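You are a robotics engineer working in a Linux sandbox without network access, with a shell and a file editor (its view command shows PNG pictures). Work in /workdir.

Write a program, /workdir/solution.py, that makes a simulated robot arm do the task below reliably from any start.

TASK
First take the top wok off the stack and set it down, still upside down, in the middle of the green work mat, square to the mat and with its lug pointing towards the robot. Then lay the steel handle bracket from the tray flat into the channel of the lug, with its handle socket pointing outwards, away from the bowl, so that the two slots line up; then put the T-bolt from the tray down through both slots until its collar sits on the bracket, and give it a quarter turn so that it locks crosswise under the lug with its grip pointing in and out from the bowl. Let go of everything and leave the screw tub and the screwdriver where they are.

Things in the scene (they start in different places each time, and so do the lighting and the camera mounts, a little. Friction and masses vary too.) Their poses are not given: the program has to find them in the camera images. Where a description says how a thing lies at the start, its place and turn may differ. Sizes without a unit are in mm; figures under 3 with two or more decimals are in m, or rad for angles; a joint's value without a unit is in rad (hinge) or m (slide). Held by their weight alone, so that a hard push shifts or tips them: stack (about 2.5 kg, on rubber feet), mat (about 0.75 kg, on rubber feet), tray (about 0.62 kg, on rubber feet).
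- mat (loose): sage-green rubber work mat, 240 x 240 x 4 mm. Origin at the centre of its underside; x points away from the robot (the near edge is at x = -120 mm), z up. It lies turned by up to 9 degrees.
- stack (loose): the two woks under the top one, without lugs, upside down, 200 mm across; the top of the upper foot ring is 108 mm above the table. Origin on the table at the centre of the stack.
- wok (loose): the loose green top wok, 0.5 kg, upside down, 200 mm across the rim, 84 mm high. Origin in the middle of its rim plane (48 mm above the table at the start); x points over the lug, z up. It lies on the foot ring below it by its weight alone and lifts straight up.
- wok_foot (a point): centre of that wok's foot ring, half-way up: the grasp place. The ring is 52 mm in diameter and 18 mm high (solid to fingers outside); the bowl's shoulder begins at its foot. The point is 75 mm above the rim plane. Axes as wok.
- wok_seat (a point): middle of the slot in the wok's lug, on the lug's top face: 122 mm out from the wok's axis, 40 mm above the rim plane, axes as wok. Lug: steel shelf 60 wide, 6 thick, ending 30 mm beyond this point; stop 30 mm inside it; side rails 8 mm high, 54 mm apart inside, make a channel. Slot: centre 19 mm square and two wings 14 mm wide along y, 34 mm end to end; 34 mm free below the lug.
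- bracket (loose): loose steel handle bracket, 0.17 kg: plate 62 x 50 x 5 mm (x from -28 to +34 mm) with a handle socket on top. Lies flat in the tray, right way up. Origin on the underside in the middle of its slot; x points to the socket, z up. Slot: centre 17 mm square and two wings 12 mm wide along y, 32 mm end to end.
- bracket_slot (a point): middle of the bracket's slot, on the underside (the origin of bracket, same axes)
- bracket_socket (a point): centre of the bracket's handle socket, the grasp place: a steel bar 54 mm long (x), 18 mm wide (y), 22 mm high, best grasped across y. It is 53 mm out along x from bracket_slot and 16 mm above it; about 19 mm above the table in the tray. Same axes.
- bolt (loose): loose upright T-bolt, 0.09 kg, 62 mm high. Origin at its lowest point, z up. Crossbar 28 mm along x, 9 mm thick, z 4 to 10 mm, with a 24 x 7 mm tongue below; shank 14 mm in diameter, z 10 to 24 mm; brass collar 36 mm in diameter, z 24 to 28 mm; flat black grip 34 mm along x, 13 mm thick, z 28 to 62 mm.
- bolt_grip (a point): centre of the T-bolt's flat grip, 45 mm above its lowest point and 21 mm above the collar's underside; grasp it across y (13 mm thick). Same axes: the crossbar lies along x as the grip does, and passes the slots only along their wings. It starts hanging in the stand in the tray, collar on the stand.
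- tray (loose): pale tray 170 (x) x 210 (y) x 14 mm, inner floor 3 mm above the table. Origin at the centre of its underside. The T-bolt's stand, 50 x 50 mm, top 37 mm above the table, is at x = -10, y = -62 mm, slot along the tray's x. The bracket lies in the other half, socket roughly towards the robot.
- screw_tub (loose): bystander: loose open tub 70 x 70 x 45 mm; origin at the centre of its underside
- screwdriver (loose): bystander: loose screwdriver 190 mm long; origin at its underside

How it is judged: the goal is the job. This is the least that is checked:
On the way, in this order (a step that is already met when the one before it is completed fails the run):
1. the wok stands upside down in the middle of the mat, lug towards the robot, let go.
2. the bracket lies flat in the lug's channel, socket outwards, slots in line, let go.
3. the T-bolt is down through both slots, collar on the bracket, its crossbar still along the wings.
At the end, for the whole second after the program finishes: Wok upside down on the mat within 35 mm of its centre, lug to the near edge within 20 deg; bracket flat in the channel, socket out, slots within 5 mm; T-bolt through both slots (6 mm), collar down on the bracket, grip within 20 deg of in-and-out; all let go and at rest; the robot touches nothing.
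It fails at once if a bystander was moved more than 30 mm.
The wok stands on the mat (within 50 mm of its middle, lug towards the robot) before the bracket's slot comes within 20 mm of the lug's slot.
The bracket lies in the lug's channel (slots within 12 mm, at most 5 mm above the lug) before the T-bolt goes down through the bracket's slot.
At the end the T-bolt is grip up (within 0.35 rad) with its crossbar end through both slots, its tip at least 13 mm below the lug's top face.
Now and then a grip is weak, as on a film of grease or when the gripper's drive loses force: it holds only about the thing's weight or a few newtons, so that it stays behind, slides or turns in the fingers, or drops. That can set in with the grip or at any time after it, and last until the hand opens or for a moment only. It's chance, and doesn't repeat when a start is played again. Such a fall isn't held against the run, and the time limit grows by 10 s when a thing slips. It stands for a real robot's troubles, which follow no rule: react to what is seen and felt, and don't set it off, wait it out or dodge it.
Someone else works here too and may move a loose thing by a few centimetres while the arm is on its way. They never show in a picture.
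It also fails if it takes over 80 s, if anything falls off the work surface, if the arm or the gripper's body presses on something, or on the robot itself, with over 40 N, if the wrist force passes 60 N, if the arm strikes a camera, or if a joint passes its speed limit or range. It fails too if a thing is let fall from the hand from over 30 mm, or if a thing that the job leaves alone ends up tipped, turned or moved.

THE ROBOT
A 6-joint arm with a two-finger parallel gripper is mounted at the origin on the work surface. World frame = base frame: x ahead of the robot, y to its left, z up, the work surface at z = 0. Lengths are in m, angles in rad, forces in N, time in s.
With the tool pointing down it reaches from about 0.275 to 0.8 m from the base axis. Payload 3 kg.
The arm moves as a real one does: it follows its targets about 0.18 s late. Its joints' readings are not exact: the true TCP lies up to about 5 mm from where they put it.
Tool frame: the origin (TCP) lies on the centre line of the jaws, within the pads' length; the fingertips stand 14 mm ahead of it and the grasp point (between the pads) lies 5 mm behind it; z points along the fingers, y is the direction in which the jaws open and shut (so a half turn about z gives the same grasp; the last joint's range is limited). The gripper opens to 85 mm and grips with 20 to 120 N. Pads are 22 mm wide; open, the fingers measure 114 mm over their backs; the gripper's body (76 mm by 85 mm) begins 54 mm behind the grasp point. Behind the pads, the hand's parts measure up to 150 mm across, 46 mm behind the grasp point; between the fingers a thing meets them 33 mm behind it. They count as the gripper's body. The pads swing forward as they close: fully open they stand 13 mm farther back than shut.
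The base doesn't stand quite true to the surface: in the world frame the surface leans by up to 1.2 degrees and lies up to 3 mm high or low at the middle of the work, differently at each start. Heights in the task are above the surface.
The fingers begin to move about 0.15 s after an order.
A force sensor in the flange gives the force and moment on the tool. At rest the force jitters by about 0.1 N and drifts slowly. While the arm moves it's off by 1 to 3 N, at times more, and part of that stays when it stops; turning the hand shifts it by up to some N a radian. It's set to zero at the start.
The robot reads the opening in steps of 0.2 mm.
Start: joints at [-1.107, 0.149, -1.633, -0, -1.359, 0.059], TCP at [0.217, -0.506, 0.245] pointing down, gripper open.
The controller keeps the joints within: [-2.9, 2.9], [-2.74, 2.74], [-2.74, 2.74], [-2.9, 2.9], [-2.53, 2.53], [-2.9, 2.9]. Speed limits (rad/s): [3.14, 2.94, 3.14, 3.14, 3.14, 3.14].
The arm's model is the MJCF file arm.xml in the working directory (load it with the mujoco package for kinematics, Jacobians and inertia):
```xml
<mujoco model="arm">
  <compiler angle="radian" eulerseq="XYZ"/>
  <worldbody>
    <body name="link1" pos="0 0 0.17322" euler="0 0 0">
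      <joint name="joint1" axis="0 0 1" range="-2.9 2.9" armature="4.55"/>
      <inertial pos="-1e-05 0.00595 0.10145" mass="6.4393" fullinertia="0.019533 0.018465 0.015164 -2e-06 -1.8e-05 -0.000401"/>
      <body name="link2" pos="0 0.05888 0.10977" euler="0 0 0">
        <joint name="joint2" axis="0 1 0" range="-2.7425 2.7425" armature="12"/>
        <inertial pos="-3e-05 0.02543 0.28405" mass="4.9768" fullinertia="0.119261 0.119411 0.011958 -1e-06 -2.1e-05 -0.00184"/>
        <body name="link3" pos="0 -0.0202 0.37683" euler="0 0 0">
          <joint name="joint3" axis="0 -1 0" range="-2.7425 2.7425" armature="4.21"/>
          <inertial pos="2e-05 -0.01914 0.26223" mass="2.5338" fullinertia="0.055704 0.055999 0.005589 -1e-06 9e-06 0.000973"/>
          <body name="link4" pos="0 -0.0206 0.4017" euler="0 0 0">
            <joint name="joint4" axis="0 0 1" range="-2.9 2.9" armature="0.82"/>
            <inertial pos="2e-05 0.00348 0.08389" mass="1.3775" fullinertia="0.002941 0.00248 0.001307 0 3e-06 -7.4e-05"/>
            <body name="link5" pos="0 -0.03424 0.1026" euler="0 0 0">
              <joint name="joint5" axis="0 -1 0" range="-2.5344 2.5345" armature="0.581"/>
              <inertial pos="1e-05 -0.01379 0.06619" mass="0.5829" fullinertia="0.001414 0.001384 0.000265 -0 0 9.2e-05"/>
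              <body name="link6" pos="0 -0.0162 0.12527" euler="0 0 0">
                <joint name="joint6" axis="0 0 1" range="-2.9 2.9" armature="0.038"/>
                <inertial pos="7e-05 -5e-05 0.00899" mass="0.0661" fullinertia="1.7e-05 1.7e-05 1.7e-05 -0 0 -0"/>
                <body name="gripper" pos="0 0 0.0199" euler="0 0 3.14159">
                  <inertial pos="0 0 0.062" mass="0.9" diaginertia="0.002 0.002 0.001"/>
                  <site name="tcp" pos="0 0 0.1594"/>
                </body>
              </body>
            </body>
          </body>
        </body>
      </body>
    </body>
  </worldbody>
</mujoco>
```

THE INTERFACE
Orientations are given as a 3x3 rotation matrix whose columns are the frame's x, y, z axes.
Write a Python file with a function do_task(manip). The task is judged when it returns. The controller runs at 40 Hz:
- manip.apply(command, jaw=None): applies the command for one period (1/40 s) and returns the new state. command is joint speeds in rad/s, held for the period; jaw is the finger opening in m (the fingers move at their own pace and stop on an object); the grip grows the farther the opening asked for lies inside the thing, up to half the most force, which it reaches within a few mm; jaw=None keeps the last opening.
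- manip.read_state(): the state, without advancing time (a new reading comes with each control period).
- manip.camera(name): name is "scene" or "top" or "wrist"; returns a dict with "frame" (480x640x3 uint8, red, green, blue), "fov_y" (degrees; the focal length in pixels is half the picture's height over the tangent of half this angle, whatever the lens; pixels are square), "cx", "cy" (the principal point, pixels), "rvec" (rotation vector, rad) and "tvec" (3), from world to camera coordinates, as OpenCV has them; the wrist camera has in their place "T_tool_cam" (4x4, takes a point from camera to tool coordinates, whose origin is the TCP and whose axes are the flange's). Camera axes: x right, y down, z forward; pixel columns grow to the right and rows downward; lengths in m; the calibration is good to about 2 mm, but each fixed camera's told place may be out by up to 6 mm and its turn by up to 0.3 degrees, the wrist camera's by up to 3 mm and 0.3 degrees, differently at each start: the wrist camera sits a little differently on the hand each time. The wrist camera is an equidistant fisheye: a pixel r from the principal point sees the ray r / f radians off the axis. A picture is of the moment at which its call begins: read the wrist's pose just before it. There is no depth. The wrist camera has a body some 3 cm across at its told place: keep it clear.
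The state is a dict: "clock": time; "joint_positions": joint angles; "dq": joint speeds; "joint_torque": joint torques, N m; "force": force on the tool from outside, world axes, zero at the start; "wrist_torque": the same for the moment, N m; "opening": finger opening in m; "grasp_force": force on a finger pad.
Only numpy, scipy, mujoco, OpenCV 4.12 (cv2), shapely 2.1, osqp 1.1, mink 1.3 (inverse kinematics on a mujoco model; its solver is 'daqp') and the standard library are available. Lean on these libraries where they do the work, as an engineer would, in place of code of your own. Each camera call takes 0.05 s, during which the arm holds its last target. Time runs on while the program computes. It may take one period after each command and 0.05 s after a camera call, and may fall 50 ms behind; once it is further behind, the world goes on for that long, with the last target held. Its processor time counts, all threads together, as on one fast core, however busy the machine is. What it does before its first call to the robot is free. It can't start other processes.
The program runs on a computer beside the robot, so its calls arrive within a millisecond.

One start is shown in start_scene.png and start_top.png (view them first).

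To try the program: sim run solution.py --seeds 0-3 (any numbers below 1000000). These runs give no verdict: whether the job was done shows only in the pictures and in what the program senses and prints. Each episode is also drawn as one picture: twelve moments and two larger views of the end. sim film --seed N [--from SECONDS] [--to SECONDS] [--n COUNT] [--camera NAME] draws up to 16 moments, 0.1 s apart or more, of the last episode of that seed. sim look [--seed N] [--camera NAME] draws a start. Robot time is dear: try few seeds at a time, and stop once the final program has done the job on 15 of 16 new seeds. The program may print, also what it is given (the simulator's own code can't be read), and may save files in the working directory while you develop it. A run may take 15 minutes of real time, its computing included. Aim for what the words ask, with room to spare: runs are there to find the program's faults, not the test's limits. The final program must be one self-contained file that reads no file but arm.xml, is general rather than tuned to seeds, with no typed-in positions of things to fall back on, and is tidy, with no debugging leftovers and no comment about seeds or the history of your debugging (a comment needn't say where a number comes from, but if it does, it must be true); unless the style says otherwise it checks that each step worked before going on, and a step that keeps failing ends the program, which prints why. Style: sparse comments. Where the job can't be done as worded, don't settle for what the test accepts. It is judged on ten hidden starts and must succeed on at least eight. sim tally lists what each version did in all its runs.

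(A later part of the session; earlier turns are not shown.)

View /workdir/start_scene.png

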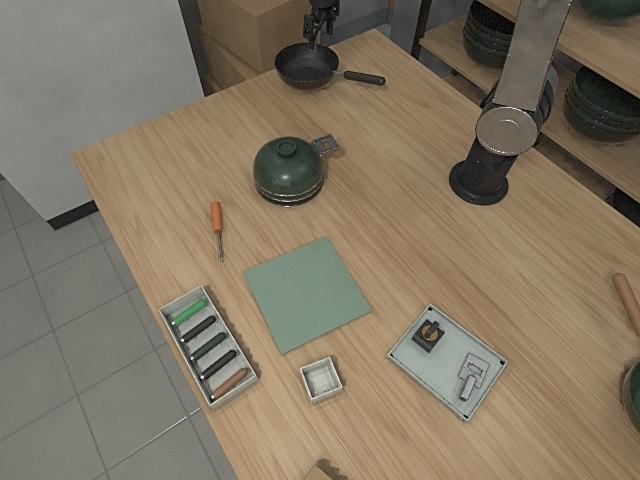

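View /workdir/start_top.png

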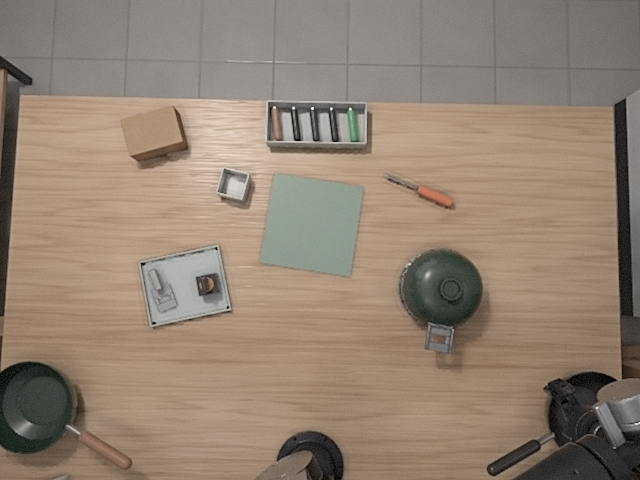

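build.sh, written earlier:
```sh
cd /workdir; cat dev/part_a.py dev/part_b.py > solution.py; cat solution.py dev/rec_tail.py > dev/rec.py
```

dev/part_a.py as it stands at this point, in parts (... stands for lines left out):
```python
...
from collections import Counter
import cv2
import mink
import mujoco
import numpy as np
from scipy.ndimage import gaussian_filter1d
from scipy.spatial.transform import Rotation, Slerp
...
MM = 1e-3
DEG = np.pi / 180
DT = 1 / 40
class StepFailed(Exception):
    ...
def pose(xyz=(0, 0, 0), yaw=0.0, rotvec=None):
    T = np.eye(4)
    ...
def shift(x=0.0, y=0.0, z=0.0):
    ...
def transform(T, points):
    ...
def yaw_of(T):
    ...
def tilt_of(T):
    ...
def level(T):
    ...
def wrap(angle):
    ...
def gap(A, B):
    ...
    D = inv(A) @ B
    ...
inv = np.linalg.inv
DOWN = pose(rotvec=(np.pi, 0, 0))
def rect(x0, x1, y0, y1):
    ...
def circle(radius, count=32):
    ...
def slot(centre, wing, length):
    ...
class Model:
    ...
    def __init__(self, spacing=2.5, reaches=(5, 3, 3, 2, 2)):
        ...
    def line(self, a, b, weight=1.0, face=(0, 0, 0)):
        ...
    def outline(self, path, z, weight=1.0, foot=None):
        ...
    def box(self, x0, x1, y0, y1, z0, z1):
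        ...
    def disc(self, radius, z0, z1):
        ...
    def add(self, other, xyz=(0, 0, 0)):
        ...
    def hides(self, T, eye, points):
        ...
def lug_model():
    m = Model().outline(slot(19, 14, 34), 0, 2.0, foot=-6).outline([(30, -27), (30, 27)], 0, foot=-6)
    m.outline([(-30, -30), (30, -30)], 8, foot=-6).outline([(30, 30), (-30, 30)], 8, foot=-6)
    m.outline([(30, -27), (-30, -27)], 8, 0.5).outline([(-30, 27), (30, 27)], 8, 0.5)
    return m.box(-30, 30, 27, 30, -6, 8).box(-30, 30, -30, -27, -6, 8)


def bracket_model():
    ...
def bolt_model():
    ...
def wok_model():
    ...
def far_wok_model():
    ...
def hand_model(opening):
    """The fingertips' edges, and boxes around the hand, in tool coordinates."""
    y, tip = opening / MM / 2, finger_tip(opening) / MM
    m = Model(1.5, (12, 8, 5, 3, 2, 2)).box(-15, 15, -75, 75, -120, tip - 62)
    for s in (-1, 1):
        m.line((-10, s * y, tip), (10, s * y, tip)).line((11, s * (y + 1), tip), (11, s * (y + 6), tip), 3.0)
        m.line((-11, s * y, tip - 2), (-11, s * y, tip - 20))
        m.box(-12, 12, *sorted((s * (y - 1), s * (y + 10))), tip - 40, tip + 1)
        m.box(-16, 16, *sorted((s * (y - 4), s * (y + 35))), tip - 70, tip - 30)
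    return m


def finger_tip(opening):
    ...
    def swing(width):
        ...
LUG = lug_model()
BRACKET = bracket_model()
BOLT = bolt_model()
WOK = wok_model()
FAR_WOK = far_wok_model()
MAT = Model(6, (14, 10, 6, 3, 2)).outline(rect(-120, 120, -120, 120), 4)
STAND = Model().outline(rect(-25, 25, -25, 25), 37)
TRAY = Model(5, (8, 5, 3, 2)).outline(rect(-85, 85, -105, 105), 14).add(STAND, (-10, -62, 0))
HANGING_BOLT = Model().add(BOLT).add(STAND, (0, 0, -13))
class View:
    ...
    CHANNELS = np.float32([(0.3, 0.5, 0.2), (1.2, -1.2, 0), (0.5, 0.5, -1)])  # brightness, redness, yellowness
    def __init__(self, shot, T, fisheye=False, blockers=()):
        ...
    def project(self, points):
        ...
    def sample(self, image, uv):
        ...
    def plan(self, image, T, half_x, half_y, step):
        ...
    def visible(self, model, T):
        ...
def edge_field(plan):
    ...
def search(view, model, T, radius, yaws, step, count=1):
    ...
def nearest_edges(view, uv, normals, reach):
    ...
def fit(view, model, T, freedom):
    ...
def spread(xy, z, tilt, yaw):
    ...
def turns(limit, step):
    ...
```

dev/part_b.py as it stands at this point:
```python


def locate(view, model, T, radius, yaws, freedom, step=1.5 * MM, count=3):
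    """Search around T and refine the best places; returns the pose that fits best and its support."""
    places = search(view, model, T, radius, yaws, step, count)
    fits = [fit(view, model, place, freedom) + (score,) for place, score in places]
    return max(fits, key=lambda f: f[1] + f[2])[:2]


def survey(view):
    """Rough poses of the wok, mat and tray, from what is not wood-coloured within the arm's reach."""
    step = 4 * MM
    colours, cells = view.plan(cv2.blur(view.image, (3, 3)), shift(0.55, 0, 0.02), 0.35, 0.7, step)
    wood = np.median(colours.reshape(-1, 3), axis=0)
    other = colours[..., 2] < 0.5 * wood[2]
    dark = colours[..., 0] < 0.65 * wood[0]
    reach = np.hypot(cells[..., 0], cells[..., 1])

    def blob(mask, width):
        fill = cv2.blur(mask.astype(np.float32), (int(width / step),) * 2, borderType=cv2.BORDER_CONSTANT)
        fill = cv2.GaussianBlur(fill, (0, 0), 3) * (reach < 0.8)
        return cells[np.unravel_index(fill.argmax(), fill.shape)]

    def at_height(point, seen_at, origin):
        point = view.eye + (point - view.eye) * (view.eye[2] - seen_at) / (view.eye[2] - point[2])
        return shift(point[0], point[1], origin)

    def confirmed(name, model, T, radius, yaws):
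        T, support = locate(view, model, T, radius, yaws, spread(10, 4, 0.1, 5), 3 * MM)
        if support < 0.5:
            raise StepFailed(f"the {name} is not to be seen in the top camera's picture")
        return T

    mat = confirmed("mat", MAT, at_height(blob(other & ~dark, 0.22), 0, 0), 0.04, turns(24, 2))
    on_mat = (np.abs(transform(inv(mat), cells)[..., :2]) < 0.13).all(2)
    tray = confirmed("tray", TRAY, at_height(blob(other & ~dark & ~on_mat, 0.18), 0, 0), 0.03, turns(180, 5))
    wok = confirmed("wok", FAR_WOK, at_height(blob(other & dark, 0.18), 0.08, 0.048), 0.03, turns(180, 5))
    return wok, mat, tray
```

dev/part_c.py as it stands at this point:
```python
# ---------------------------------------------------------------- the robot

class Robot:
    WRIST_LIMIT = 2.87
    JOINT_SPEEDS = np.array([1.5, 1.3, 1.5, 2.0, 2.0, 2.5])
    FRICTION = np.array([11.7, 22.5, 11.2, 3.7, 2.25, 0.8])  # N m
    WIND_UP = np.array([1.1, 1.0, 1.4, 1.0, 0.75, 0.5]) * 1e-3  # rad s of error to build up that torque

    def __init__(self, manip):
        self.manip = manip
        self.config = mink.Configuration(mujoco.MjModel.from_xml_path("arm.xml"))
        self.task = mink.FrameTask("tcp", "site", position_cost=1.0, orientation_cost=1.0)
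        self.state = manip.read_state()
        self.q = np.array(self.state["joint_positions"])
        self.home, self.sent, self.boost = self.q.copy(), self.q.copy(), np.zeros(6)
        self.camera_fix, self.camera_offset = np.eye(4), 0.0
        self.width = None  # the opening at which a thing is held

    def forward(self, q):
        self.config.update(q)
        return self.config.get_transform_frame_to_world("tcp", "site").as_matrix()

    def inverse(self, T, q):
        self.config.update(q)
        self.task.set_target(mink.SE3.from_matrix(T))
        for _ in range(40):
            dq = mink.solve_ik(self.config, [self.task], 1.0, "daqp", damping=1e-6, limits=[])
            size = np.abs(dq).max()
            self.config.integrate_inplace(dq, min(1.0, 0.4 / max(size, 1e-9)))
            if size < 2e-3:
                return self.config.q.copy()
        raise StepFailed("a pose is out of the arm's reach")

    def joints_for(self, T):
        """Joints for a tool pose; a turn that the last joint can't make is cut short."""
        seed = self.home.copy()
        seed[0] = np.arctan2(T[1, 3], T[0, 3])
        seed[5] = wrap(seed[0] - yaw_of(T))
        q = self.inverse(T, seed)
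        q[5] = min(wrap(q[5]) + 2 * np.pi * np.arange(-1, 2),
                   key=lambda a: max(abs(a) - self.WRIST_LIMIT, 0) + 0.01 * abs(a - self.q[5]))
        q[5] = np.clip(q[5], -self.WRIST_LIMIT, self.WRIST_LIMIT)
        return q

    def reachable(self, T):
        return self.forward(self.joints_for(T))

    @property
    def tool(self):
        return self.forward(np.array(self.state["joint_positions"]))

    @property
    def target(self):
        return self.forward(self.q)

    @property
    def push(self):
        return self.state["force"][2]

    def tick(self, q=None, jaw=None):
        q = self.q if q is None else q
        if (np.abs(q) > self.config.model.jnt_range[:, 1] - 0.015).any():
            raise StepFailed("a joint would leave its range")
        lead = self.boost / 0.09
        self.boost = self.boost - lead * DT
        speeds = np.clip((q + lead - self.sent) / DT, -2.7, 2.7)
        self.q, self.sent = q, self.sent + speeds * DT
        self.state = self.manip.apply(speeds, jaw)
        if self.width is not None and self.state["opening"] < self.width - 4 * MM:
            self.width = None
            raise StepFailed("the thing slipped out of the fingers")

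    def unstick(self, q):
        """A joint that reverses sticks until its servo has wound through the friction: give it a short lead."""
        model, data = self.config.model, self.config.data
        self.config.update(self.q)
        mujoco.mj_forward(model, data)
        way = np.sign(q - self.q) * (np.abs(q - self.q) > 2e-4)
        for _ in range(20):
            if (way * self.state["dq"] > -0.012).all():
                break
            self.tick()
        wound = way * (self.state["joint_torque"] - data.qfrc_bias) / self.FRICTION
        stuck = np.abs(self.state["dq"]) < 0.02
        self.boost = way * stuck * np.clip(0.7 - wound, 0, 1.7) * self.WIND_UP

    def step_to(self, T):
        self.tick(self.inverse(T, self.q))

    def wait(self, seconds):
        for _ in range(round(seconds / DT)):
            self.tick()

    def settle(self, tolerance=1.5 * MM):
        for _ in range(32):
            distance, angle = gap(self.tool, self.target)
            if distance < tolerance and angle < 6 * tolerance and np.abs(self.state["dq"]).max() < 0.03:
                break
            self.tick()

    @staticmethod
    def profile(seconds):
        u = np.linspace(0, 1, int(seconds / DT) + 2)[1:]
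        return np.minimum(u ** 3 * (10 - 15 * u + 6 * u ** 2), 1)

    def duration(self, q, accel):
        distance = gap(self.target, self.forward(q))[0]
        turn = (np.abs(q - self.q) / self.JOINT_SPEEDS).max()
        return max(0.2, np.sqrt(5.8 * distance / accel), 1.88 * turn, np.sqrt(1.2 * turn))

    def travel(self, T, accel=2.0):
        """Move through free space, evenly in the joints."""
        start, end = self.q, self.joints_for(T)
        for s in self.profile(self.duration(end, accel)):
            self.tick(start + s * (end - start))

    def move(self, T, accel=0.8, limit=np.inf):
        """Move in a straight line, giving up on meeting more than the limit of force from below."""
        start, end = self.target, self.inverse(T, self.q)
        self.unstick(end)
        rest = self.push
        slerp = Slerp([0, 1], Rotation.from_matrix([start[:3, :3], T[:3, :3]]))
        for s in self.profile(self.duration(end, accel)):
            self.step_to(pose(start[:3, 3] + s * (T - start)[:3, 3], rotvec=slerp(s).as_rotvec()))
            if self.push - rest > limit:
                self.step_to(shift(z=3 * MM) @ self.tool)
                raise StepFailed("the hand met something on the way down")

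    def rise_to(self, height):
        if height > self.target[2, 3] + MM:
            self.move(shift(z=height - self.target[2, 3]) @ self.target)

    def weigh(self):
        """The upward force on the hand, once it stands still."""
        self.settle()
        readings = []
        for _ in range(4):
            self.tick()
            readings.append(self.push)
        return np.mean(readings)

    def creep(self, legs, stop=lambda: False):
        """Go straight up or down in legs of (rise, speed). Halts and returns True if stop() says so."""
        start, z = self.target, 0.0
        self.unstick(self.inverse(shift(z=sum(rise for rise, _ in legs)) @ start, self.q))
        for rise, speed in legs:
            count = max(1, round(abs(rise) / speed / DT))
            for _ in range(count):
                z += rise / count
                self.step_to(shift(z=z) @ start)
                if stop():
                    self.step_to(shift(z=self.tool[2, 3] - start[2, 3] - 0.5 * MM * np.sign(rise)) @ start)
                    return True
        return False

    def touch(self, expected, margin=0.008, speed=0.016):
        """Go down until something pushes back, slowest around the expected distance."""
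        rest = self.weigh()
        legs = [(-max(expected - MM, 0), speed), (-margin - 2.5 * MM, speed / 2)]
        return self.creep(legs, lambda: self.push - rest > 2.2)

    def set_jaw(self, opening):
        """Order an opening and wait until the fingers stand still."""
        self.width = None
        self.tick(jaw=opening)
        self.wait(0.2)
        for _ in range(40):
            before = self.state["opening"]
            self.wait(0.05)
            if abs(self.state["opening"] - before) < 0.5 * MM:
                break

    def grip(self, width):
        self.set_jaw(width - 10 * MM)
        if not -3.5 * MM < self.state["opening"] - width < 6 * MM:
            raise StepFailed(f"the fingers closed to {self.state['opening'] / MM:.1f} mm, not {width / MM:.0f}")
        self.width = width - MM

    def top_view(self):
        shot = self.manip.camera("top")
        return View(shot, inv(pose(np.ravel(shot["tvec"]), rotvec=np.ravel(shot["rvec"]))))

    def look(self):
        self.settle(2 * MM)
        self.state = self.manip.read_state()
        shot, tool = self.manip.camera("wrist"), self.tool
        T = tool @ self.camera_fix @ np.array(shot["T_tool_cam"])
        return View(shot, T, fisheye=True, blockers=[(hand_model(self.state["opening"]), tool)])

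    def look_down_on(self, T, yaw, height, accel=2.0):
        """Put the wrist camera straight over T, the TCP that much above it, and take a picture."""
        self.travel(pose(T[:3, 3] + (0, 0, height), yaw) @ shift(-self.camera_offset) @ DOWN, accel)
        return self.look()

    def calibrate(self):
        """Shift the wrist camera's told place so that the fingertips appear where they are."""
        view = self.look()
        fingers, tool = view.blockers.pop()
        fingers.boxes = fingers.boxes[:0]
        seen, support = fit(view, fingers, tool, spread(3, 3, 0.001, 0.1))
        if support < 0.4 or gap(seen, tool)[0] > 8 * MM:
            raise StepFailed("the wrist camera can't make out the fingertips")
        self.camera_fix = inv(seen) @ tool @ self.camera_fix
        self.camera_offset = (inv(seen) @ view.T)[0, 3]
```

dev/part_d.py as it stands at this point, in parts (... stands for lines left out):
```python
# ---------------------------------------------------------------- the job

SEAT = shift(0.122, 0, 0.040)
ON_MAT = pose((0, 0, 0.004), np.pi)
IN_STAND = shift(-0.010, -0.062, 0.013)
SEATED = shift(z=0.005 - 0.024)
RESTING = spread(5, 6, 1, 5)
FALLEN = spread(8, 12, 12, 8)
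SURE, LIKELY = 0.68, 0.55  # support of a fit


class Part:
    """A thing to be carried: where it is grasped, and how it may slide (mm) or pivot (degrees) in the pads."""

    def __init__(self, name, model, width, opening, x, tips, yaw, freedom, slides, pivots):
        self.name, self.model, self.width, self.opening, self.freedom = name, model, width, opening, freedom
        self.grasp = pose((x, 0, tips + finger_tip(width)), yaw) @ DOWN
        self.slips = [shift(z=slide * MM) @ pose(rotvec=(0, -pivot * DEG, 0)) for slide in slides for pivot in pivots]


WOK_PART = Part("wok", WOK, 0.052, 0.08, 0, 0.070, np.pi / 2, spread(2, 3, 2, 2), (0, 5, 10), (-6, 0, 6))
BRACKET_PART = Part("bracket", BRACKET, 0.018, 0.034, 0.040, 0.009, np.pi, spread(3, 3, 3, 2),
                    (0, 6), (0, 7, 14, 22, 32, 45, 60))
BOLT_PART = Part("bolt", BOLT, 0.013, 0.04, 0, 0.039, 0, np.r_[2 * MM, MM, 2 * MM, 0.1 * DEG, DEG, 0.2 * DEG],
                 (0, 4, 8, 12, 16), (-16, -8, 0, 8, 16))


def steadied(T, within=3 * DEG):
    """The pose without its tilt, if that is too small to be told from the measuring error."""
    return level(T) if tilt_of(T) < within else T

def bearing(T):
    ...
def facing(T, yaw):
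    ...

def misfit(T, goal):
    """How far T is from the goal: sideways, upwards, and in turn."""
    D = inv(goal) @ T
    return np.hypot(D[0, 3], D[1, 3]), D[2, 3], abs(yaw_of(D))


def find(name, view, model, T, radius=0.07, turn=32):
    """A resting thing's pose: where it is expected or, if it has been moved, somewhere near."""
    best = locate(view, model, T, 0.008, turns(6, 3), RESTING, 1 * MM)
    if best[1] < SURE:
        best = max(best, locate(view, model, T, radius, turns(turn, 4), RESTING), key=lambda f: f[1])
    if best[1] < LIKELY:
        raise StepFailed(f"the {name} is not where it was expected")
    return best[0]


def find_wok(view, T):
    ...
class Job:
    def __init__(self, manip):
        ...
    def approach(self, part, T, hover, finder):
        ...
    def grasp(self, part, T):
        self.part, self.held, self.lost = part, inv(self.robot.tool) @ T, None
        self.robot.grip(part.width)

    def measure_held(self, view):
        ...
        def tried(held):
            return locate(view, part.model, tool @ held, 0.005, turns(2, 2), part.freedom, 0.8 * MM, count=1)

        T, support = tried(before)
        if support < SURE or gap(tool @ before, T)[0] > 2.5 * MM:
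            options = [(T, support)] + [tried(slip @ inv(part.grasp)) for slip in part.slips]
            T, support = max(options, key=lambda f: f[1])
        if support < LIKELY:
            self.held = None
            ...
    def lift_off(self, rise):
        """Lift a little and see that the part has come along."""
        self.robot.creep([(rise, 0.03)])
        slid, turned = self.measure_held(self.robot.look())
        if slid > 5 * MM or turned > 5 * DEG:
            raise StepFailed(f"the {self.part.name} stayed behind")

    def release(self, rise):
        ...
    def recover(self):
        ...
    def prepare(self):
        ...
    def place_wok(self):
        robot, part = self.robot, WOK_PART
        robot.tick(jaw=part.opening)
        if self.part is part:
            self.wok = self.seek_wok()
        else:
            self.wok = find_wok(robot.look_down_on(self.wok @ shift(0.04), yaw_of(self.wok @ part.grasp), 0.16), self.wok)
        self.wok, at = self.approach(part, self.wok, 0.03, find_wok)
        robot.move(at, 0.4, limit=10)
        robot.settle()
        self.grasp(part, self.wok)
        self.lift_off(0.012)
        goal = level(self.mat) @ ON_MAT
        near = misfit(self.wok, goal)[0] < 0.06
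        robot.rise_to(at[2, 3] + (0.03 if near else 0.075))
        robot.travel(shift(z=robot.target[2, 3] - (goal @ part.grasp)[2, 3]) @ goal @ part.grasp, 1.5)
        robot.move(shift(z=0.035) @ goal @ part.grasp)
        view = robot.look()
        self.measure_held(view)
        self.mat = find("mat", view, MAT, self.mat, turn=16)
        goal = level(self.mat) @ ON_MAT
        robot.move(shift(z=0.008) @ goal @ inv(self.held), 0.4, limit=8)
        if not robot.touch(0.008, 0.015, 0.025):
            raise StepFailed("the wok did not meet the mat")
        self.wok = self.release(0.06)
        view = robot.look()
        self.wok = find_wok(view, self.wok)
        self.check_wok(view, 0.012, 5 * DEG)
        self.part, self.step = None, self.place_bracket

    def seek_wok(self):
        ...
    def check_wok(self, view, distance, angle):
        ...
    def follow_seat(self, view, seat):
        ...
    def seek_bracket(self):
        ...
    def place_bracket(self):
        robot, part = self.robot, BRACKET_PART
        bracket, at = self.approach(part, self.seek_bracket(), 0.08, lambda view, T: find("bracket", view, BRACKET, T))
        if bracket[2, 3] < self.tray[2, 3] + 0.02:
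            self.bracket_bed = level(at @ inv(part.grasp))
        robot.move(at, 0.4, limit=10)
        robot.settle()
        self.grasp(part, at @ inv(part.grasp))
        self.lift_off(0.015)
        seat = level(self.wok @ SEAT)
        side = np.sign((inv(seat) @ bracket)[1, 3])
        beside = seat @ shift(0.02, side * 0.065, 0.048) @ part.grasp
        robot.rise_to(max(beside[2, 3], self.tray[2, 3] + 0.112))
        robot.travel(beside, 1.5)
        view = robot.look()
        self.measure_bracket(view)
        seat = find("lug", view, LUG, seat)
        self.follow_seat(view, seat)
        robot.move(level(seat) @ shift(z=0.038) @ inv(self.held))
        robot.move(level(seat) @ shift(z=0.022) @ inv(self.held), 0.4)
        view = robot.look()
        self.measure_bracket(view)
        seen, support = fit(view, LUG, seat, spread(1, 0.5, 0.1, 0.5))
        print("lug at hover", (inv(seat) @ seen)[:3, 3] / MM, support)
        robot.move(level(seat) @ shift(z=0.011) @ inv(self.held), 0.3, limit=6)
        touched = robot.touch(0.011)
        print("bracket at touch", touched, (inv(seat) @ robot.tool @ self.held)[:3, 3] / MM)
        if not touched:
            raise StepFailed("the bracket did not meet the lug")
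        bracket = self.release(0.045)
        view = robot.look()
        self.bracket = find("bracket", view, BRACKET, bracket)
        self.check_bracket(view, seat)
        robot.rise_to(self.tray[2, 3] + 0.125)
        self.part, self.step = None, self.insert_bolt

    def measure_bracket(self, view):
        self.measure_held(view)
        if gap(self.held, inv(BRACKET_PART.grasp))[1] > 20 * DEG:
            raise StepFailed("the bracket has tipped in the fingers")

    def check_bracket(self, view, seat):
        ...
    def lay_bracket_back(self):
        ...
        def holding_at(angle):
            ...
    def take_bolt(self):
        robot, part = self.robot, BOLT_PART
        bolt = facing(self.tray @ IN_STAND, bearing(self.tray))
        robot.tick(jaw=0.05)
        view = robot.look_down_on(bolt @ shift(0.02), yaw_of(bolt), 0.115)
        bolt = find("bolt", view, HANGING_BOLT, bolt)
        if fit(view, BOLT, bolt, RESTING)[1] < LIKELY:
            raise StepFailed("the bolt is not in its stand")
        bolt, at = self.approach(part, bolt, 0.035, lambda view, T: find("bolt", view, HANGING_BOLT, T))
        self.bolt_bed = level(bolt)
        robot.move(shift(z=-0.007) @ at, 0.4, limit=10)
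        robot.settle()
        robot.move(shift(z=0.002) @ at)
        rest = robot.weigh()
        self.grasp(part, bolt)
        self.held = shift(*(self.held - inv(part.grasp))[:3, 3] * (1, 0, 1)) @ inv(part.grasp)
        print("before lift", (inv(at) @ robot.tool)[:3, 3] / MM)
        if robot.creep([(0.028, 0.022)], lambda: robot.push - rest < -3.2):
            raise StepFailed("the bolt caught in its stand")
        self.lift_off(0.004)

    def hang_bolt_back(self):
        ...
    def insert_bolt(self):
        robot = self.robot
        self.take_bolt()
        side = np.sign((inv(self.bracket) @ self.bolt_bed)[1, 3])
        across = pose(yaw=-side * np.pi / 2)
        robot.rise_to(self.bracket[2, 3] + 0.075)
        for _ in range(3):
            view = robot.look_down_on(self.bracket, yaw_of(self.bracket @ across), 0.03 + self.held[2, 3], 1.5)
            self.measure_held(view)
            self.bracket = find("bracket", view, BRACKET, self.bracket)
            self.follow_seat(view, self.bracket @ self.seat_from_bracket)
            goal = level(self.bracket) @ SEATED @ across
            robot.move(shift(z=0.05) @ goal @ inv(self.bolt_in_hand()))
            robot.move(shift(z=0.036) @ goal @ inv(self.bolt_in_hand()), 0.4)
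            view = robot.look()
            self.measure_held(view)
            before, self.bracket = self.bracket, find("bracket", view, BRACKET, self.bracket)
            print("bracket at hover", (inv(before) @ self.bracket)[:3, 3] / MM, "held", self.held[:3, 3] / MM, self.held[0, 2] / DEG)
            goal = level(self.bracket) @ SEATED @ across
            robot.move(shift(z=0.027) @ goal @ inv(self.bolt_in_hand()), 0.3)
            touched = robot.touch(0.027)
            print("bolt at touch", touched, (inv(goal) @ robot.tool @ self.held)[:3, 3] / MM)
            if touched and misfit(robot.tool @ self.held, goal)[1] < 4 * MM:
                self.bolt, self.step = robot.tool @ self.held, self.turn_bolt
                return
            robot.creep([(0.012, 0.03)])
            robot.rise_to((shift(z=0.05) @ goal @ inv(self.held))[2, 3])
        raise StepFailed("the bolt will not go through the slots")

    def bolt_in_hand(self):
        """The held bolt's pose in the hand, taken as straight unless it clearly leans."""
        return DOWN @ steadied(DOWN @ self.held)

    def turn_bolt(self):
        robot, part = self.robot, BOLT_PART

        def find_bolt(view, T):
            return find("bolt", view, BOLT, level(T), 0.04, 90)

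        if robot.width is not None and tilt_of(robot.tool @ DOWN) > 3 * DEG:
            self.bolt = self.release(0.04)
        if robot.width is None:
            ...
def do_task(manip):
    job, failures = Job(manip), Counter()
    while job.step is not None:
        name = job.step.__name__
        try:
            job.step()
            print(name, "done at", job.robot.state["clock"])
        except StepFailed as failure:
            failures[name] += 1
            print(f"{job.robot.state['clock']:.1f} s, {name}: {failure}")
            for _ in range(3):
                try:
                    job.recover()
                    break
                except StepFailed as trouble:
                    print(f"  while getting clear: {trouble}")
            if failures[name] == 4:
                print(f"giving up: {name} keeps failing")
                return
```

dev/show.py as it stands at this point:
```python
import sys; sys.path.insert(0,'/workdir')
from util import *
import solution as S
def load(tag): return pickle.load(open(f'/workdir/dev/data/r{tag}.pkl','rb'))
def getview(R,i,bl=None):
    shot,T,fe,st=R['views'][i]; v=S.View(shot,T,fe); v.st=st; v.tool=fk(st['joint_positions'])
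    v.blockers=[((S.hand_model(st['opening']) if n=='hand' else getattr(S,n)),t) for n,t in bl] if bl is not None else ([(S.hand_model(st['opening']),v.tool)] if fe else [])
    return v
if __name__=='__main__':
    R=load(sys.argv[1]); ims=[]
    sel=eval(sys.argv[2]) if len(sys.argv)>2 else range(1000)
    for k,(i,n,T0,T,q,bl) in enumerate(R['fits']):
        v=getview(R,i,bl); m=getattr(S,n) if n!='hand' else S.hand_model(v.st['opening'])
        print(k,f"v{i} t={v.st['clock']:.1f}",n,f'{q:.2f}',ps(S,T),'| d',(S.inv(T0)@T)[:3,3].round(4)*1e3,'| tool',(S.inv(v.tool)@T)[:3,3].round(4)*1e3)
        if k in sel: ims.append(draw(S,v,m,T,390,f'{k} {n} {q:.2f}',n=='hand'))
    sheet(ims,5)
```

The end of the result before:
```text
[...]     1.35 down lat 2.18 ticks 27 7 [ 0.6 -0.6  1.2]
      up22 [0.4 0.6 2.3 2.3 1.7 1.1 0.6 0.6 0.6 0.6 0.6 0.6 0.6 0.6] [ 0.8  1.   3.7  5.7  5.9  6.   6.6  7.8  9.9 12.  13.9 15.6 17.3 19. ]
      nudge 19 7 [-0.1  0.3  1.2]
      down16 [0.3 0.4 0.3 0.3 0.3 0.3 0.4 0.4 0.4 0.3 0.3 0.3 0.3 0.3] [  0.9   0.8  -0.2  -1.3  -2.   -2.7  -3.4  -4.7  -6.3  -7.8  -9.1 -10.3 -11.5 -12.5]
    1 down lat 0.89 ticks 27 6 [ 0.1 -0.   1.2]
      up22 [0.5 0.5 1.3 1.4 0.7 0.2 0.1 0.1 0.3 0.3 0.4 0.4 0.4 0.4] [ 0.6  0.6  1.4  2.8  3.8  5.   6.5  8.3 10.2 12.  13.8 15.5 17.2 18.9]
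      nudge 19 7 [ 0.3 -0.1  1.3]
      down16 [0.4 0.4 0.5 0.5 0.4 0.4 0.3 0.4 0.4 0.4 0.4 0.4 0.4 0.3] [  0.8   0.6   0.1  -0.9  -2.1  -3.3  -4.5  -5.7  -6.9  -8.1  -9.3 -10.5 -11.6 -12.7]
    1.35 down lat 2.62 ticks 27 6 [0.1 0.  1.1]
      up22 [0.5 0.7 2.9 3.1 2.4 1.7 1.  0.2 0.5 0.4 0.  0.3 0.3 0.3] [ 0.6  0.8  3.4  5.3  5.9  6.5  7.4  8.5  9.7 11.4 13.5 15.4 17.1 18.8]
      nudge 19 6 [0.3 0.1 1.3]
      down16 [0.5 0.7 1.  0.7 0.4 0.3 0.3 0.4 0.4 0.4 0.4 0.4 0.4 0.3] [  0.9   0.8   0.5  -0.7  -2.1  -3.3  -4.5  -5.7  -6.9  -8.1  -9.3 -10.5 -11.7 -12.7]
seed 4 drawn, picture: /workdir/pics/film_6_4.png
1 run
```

```bash
cd /workdir/dev; cat > t5.py <<'E'
from show import *
log,shots=pickle.load(open('data/e1.pkl','rb'))
W=[x for x in shots[3:] if x[0]=='wrist']; corr=S.shift(.002,.00187,.0017); ims=[]
for i in (0,1,2,3,4):
    v=mkview(S,*W[i],corr); L,q=S.fit(v,S.LUG,S.pose((.4538,-.3383,.087),-159*S.DEG),S.spread(3,3,.5,2)); print(q,(S.inv(L)@v.T)[:3,3]*1e3)
    p=v.plan(v.rgb,L@S.shift(-.03,0,.012),.019,.04,.0001)[0][:800,:380,::-1].copy()
    for x in range(-10,11,5): cv2.line(p,(190+x*10,380),(190+x*10,420),(0,0,255))
    ims.append(p)
sheet(ims,5)
E
python t5.py
```

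View /workdir/m.png

```text
0.6669330733283511 [-109.7122   -8.5407  293.4066]
0.9349470041404113 [-155.7494    8.5986  232.5812]
0.827096256585616 [-17.2714   3.4223 218.9382]
0.8092965311458651 [-16.6517   3.3526 169.2016]
0.7735465254704907 [-17.0667   3.734  288.4064]
```

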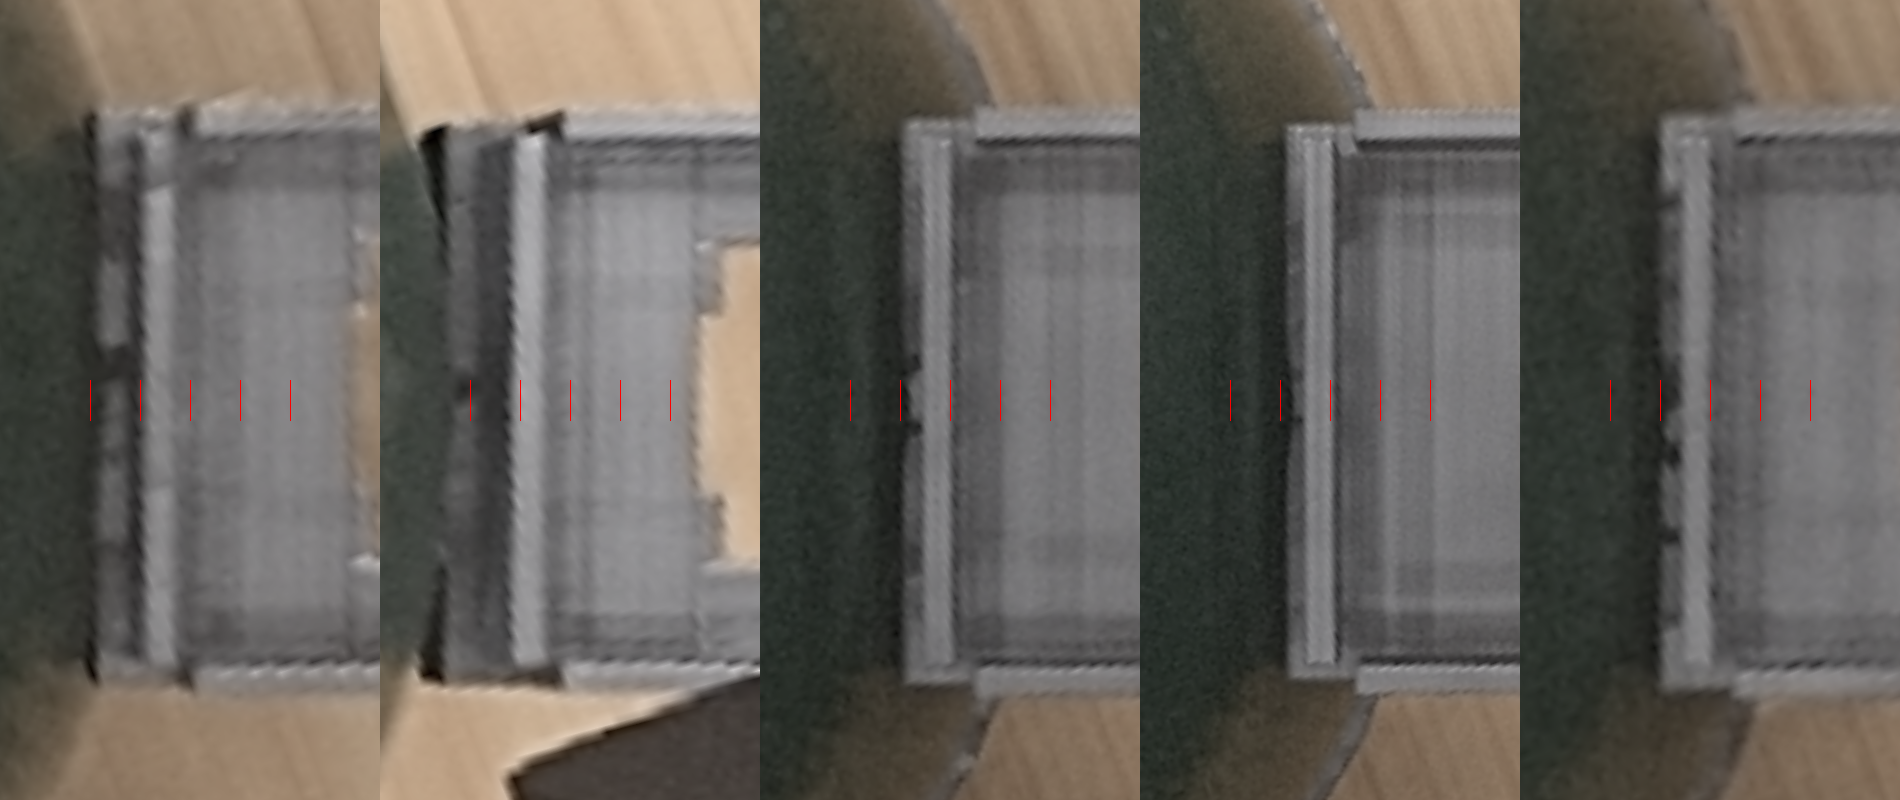

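```bash
cd /workdir; python - <<'E'
def sub(f,*pairs):
    s=open(f).read()
    for a,b in pairs:
        assert a in s,(f,a); s=s.replace(a,b)
    open(f,'w').write(s)
sub('dev/part_a.py',
('''    m.outline([(-30, -30), (30, -30)], 8, foot=-6).outline([(30, 30), (-30, 30)], 8, foot=-6)
    m.outline([(30, -27), (-30, -27)], 8, 0.5).outline([(-30, 27), (30, 27)], 8, 0.5)
''','''    m.outline([(-27, -30), (30, -30)], 8, foot=-6).outline([(30, 30), (-27, 30)], 8, foot=-6)
    m.outline([(30, -27), (-27, -27)], 8, 0.5).outline([(-27, 27), (30, 27)], 8, 0.5)
    m.outline(rect(-33, -30, -26, 26), 8, 0.7)
'''),
('''        m.line((-10, s * y, tip), (10, s * y, tip)).line((11, s * (y + 1), tip), (11, s * (y + 6), tip), 3.0)
        m.line((-11, s * y, tip - 2), (-11, s * y, tip - 20))
''','''        m.line((-9, s * y, tip), (9, s * y, tip)).line((10.4, s * (y + 1), tip), (10.4, s * (y + 6), tip), 3.0)
        m.line((-11, s * y, tip - 2), (-11, s * y, tip - 20))
'''),
("y, tip = opening / MM / 2,","y, tip = opening / MM / 2 + 0.25,"))
sub('dev/part_b.py',
('''    fits = [fit(view, model, place, freedom) + (score,) for place, score in places]
''','''    sight = transform(places[0][0], model.points.mean(0)) - view.eye
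    deeper = [(shift(*k * freedom[2] * sight / sight[2]) @ places[0][0], places[0][1]) for k in (-1, 1)]
    fits = [fit(view, model, place, freedom) + (score,) for place, score in places + deeper * (count > 1)]
'''))
sub('dev/part_c.py',
("np.array([1.1, 1.0, 1.4, 1.0, 0.75, 0.5])","np.array([1.0, 0.95, 1.2, 0.9, 0.62, 0.45])"),
('''        self.set_jaw(width - 10 * MM)
''','''        """Close gently, giving way upwards, for the pads swing forward as they squeeze."""
        rest = self.weigh()
        self.tick(jaw=width + 4 * MM)
        self.unstick(self.inverse(shift(z=0.01) @ self.target, self.q))
        for _ in range(20):
            if self.state["opening"] < width + 14 * MM:
                break
            self.tick()
        for squeeze in np.r_[np.linspace(-3, 4, 9), 6, [10] * 8] * MM:
            give = shift(z=0.4 * MM * (self.push - rest > 5))
            self.tick(self.inverse(give @ self.target, self.q), width - squeeze)
'''),
('''        self.width = width - MM
''','''        self.width = width - MM
        return rest
'''),
('''        self.settle()
        readings = []
        for _ in range(4):''','''        self.settle()
        readings = []
        for _ in range(3):'''),
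('''        view = self.look()
        fingers''','''        self.set_jaw(0.065)
        view = self.look()
        fingers'''),
("if support < 0.4 or","if support < 0.5 or"))
sub('dev/part_d.py',
("(0, 5, 10), (-6, 0, 6))","(0, 4, 8, 12), (-6, 0, 6))"),
("np.r_[2 * MM, MM, 2 * MM, 0.1 * DEG, DEG, 0.2 * DEG],\n                 (0, 4, 8, 12, 16), (-16, -8, 0, 8, 16))","np.r_[0.7 * MM, MM, MM, 0.1 * DEG, DEG, 0.2 * DEG],\n                 range(0, 21, 3), (0,))"),
('''        self.robot.grip(part.width)
''','''        return self.robot.grip(part.width)
'''),
('''            return locate(view, part.model, tool @ held, 0.005, turns(2, 2), part.freedom, 0.8 * MM, count=1)

        T, support = tried(before)
        if support < SURE or gap(tool @ before, T)[0] > 2.5 * MM:
            options = [(T, support)] + [tried(slip @ inv(part.grasp)) for slip in part.slips]
            T, support = max(options, key=lambda f: f[1])
        if support < LIKELY:
''','''            return locate(view, part.model, tool @ held, 2 * part.freedom[0], [0], part.freedom, 0.7 * MM, count=1)

        T, support = fit(view, part.model, tool @ before, part.freedom)
        if support < part.sure or gap(tool @ before, T)[0] > 2 * part.freedom[0]:
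            options = [(T, support)] + [tried(slip @ before) for slip in part.slips]
            T, support = max(options, key=lambda f: f[1])
        if support < part.sure - 0.1:
'''),
('''yaw, freedom, slides, pivots):
''','''yaw, freedom, sure, slides, pivots):
'''),
('''        self.grasp = pose((x, 0''','''        self.sure = sure  # support of a good fit in the hand
        self.grasp = pose((x, 0'''),
("spread(2, 3, 2, 2), (0, 4","spread(2, 3, 2, 2), 0.62,\n                (0, 4"),
("spread(3, 3, 3, 2),\n","spread(2.5, 3, 3, 2), 0.72,\n"),
("0.2 * DEG],\n                 range","0.2 * DEG],\n                 0.52, range"),
('''        if slid > 5 * MM or turned > 5 * DEG:
            raise StepFailed(f"the {self.part.name} stayed behind")
''','''        if slid > 5 * MM or turned > 6 * DEG or self.robot.state["grasp_force"] < 15:
            raise StepFailed(f"the grip on the {self.part.name} is weak")
'''),
('''def find(name, view, model, T, radius=0.07, turn=32):''','''def find(name, view, model, T, radius=0.07, turn=32, freedom=RESTING):'''),
("turns(6, 3), RESTING, 1 * MM)","turns(6, 3), freedom, 1 * MM)"),
("turns(turn, 4), RESTING)","turns(turn, 4), freedom)"),
('''        self.wok, at = self.approach(part, self.wok, 0.03, find_wok)
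        robot.move(at, 0.4, limit=10)
        robot.settle()
''','''        self.wok, at = self.approach(part, self.wok, 0.03, find_wok)
        if self.part is None:
            self.mat[2, 3] = self.wok[2, 3] - 0.048
        robot.move(at, 0.4, limit=10)
'''),
('''        robot.move(at, 0.4, limit=10)
        robot.settle()
''','''        robot.move(at, 0.4, limit=10)
'''),
('''            robot.move(at, 0.4, limit=10)
            robot.settle()
''','''            robot.move(at, 0.4, limit=10)
'''),
("robot.touch(0.008, 0.015, 0.025)","robot.touch(0.008, 0.02, 0.03)"),
("self.check_wok(view, 0.012, 5 * DEG)","self.check_wok(view, 0.015, 6 * DEG)"),
('''        robot.move(shift(z=-0.007) @ at, 0.4, limit=10)
        robot.settle()
        robot.move(shift(z=0.002) @ at)
        rest = robot.weigh()
        self.grasp(part, bolt)
''','''        robot.move(at, 0.4, limit=10)
        rest = self.grasp(part, bolt)
'''),
('''        print("before lift", (inv(at) @ robot.tool)[:3, 3] / MM)
''',''),
)
s=open('dev/part_d.py').read()
a=s.index('        robot.travel(beside, 1.5)'); b=s.index('    def measure_bracket')
s=s[:a]+'''        for _ in range(3):
            robot.travel(level(seat) @ beside, 1.5)
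            view = robot.look()
            self.measure_bracket(view)
            seat = find("lug", view, LUG, seat)
            self.follow_seat(view, seat)
            if self.lower_bracket(seat):
                break
            robot.creep([(0.008, 0.03)])
            robot.rise_to((seat @ beside)[2, 3])
        else:
            raise StepFailed("the bracket will not go into the channel")
        self.release(0.045)
        view = robot.look()
        self.bracket = find("bracket", view, BRACKET, seat, freedom=IN_CHANNEL)
        self.check_bracket(view, seat)
        robot.rise_to(self.tray[2, 3] + 0.125)
        self.part, self.step = None, self.insert_bolt

    def lower_bracket(self, seat):
        """Lower the held bracket into the channel; False if the lug has moved or something is in the way."""
        robot = self.robot
        robot.move(level(seat) @ shift(z=0.036) @ inv(self.held))
        robot.move(level(seat) @ shift(z=0.018) @ inv(self.held), 0.4)
        view = robot.look()
        self.measure_bracket(view)
        seen, support = fit(view, LUG, seat, spread(1, 0.5, 0.1, 0.5))
        print("lug at hover", (inv(seat) @ seen)[:3, 3] / MM, support)
        if support < 0.45 or misfit(seen, seat)[0] > 2 * MM:
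            return False
        robot.move(level(seat) @ shift(z=0.011) @ inv(self.held), 0.3, limit=6)
        touched = robot.touch(0.011)
        print("bracket at touch", touched, (inv(seat) @ robot.tool @ self.held)[:3, 3] / MM)
        return touched and misfit(robot.tool @ self.held, seat)[1] < 4 * MM

'''+s[b:]
s=s.replace('''        beside = seat @ shift(0.02, side * 0.065, 0.048) @ part.grasp
        robot.rise_to(max(beside[2, 3],''','''        beside = shift(0.02, side * 0.065, 0.048) @ part.grasp
        robot.rise_to(max((seat @ beside)[2, 3],''')
s=s.replace('FALLEN = spread','IN_CHANNEL = spread(3, 1.5, 0.7, 3)\nFALLEN = spread').replace('find("bracket", view, BRACKET, self.bracket)','find("bracket", view, BRACKET, self.bracket, freedom=IN_CHANNEL)')
open('dev/part_d.py','w').write(s)
E
cat > dev/rec_tail.py <<'E'


# ---- development recorder
import pickle as _pk, traceback as _tb
_F = [None]; _N = [0]; _S = [None]; _P = []
def _put(kind, x):
    _P.append((kind, x))
    if _F[0]:
        for y in _P: _F[0].write(_pk.dumps(y))
        _P.clear()
_View_init, _fit0, _locate0, _do0 = View.__init__, fit, locate, do_task
_depth = [0]
def _vi(self, shot, T, fisheye=False, blockers=()):
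    _View_init(self, shot, T, fisheye, blockers); self.idx = _N[0]; _N[0] += 1
    if not _F[0]:
        tag = '%04d' % (int(shot['tvec'][2] * 1e6) % 10000); print('rec', tag); _F[0] = open(f'dev/data/r{tag}.pks', 'wb', buffering=0)
    _put('views', (shot, T, fisheye, _S[0]))
View.__init__ = _vi
def _name(m):
    return next((k for k, v in globals().items() if v is m), 'hand')
def _note(view, model, T0, r):
    _put('fits', (view.idx, _name(model), T0.copy(), r[0].copy(), r[1], [(_name(b), t) for b, t in view.blockers]))
def fit(view, model, T, *a, **k):
    r = _fit0(view, model, T, *a, **k)
    if not _depth[0]: _note(view, model, T, r)
    return r
def locate(view, model, T, *a, **k):
    _depth[0] += 1; r = _locate0(view, model, T, *a, **k); _depth[0] -= 1
    _note(view, model, T, r); return r
class _M:
    def __init__(s, m): s.m = m
    def apply(s, c, jaw=None):
        jaw = _meddle(_S[0], jaw)
        st = _S[0] = s.m.apply(c, jaw); _put('states', (np.array(c), st, jaw)); return st
    def read_state(s):
        st = _S[0] = s.m.read_state(); _put('states', (np.zeros(6), st, None)); return st
    def camera(s, n): return s.m.camera(n)
def _meddle(st, jaw): return jaw
def do_task(manip):
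    np.set_printoptions(precision=2, suppress=True, legacy='1.25')
    _F[0] = None; _N[0] = 0; _P.clear()
    try: _do0(_M(manip))
    except Exception: print(_tb.format_exc())
E
python - <<'E'
s=open('/workdir/dev/show.py').read()
s=s.replace("def load(tag): return pickle.load(open(f'/workdir/dev/data/r{tag}.pkl','rb'))","""def load(tag):
    import os
    if not os.path.exists(f'/workdir/dev/data/r{tag}.pks'): return pickle.load(open(f'/workdir/dev/data/r{tag}.pkl','rb'))
    R=dict(states=[],views=[],fits=[]); f=open(f'/workdir/dev/data/r{tag}.pks','rb')
    while True:
        try: k,x=pickle.load(f)
        except Exception: return R
        R[k].append(x)""")
s=s.replace("""        print(k,f"v{i}""","""        if k in sel: print(k,f"v{i}""").replace("ps(S,T),'| d'","(T[:3,3]*1e3).round(1),round(S.yaw_of(T)/S.DEG,1),(T[:2,2]/S.DEG).round(1),'| d'")
open('/workdir/dev/show.py','w').write(s)
E
sh dev/build.sh; sim run dev/rec.py --seeds 2-3
```

```text
seed 2: ran (49.32 s, 1.57 s of it while the program computed)
  peaks (forces smoothed over 0.04 s; joint_speed as a share of its limit): {'wrist_N': 23.01, 'joint_speed': 0.73}; upsets: ['mat was moved 19 mm at 9.7 s']
  printed:
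    rec 0659
    prepare done at 1.1
    wok on mat (0.0009551584817234442, -0.0005869836508157972, 0.0017104573453621075)
    place_wok done at 13.1667
    lug at hover [ 0.49  0.27 -0.1 ] 0.7839798262126987
    bracket at touch True [-0.57  0.03 -0.39]
    bracket in seat [-1.7  -0.06  1.32] 0.1912288085646388 0.691720480266861
    place_bracket done at 25.9333
    31.5 s, insert_bolt: the thing slipped out of the fingers
    bracket at hover [ 0.58  0.35 -0.86] held [-1.84 -0.08 56.38] 0.673134803291487
    bolt at touch True [-0.12 -0.52 -1.88]
    insert_bolt done at 44.7667
    bolt final 2.3698779886068935 -2.468156329947839 0.37596134643983375
    turn_bolt done at 47.9667
seed 3: ran (37.96 s, 1.53 s of it while the program computed)
  peaks (forces smoothed over 0.04 s; joint_speed as a share of its limit): {'wrist_N': 48.72, 'joint_speed': 0.5}; upsets: ['mat was moved 25 mm at 7.8 s']
  printed:
    rec 7045
    prepare done at 1.125
    9.2 s, place_wok: the mat is not where it was expected
    19.0 s, place_wok: the mat is not where it was expected
    29.6 s, place_wok: the mat is not where it was expected
    35.6 s, place_wok: the hand met something on the way down
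    giving up: place_wok keeps failing
seed 2 drawn, picture: /workdir/pics/film_8_2.png
seed 3 drawn, picture: /workdir/pics/film_8_3.png
2 run
```

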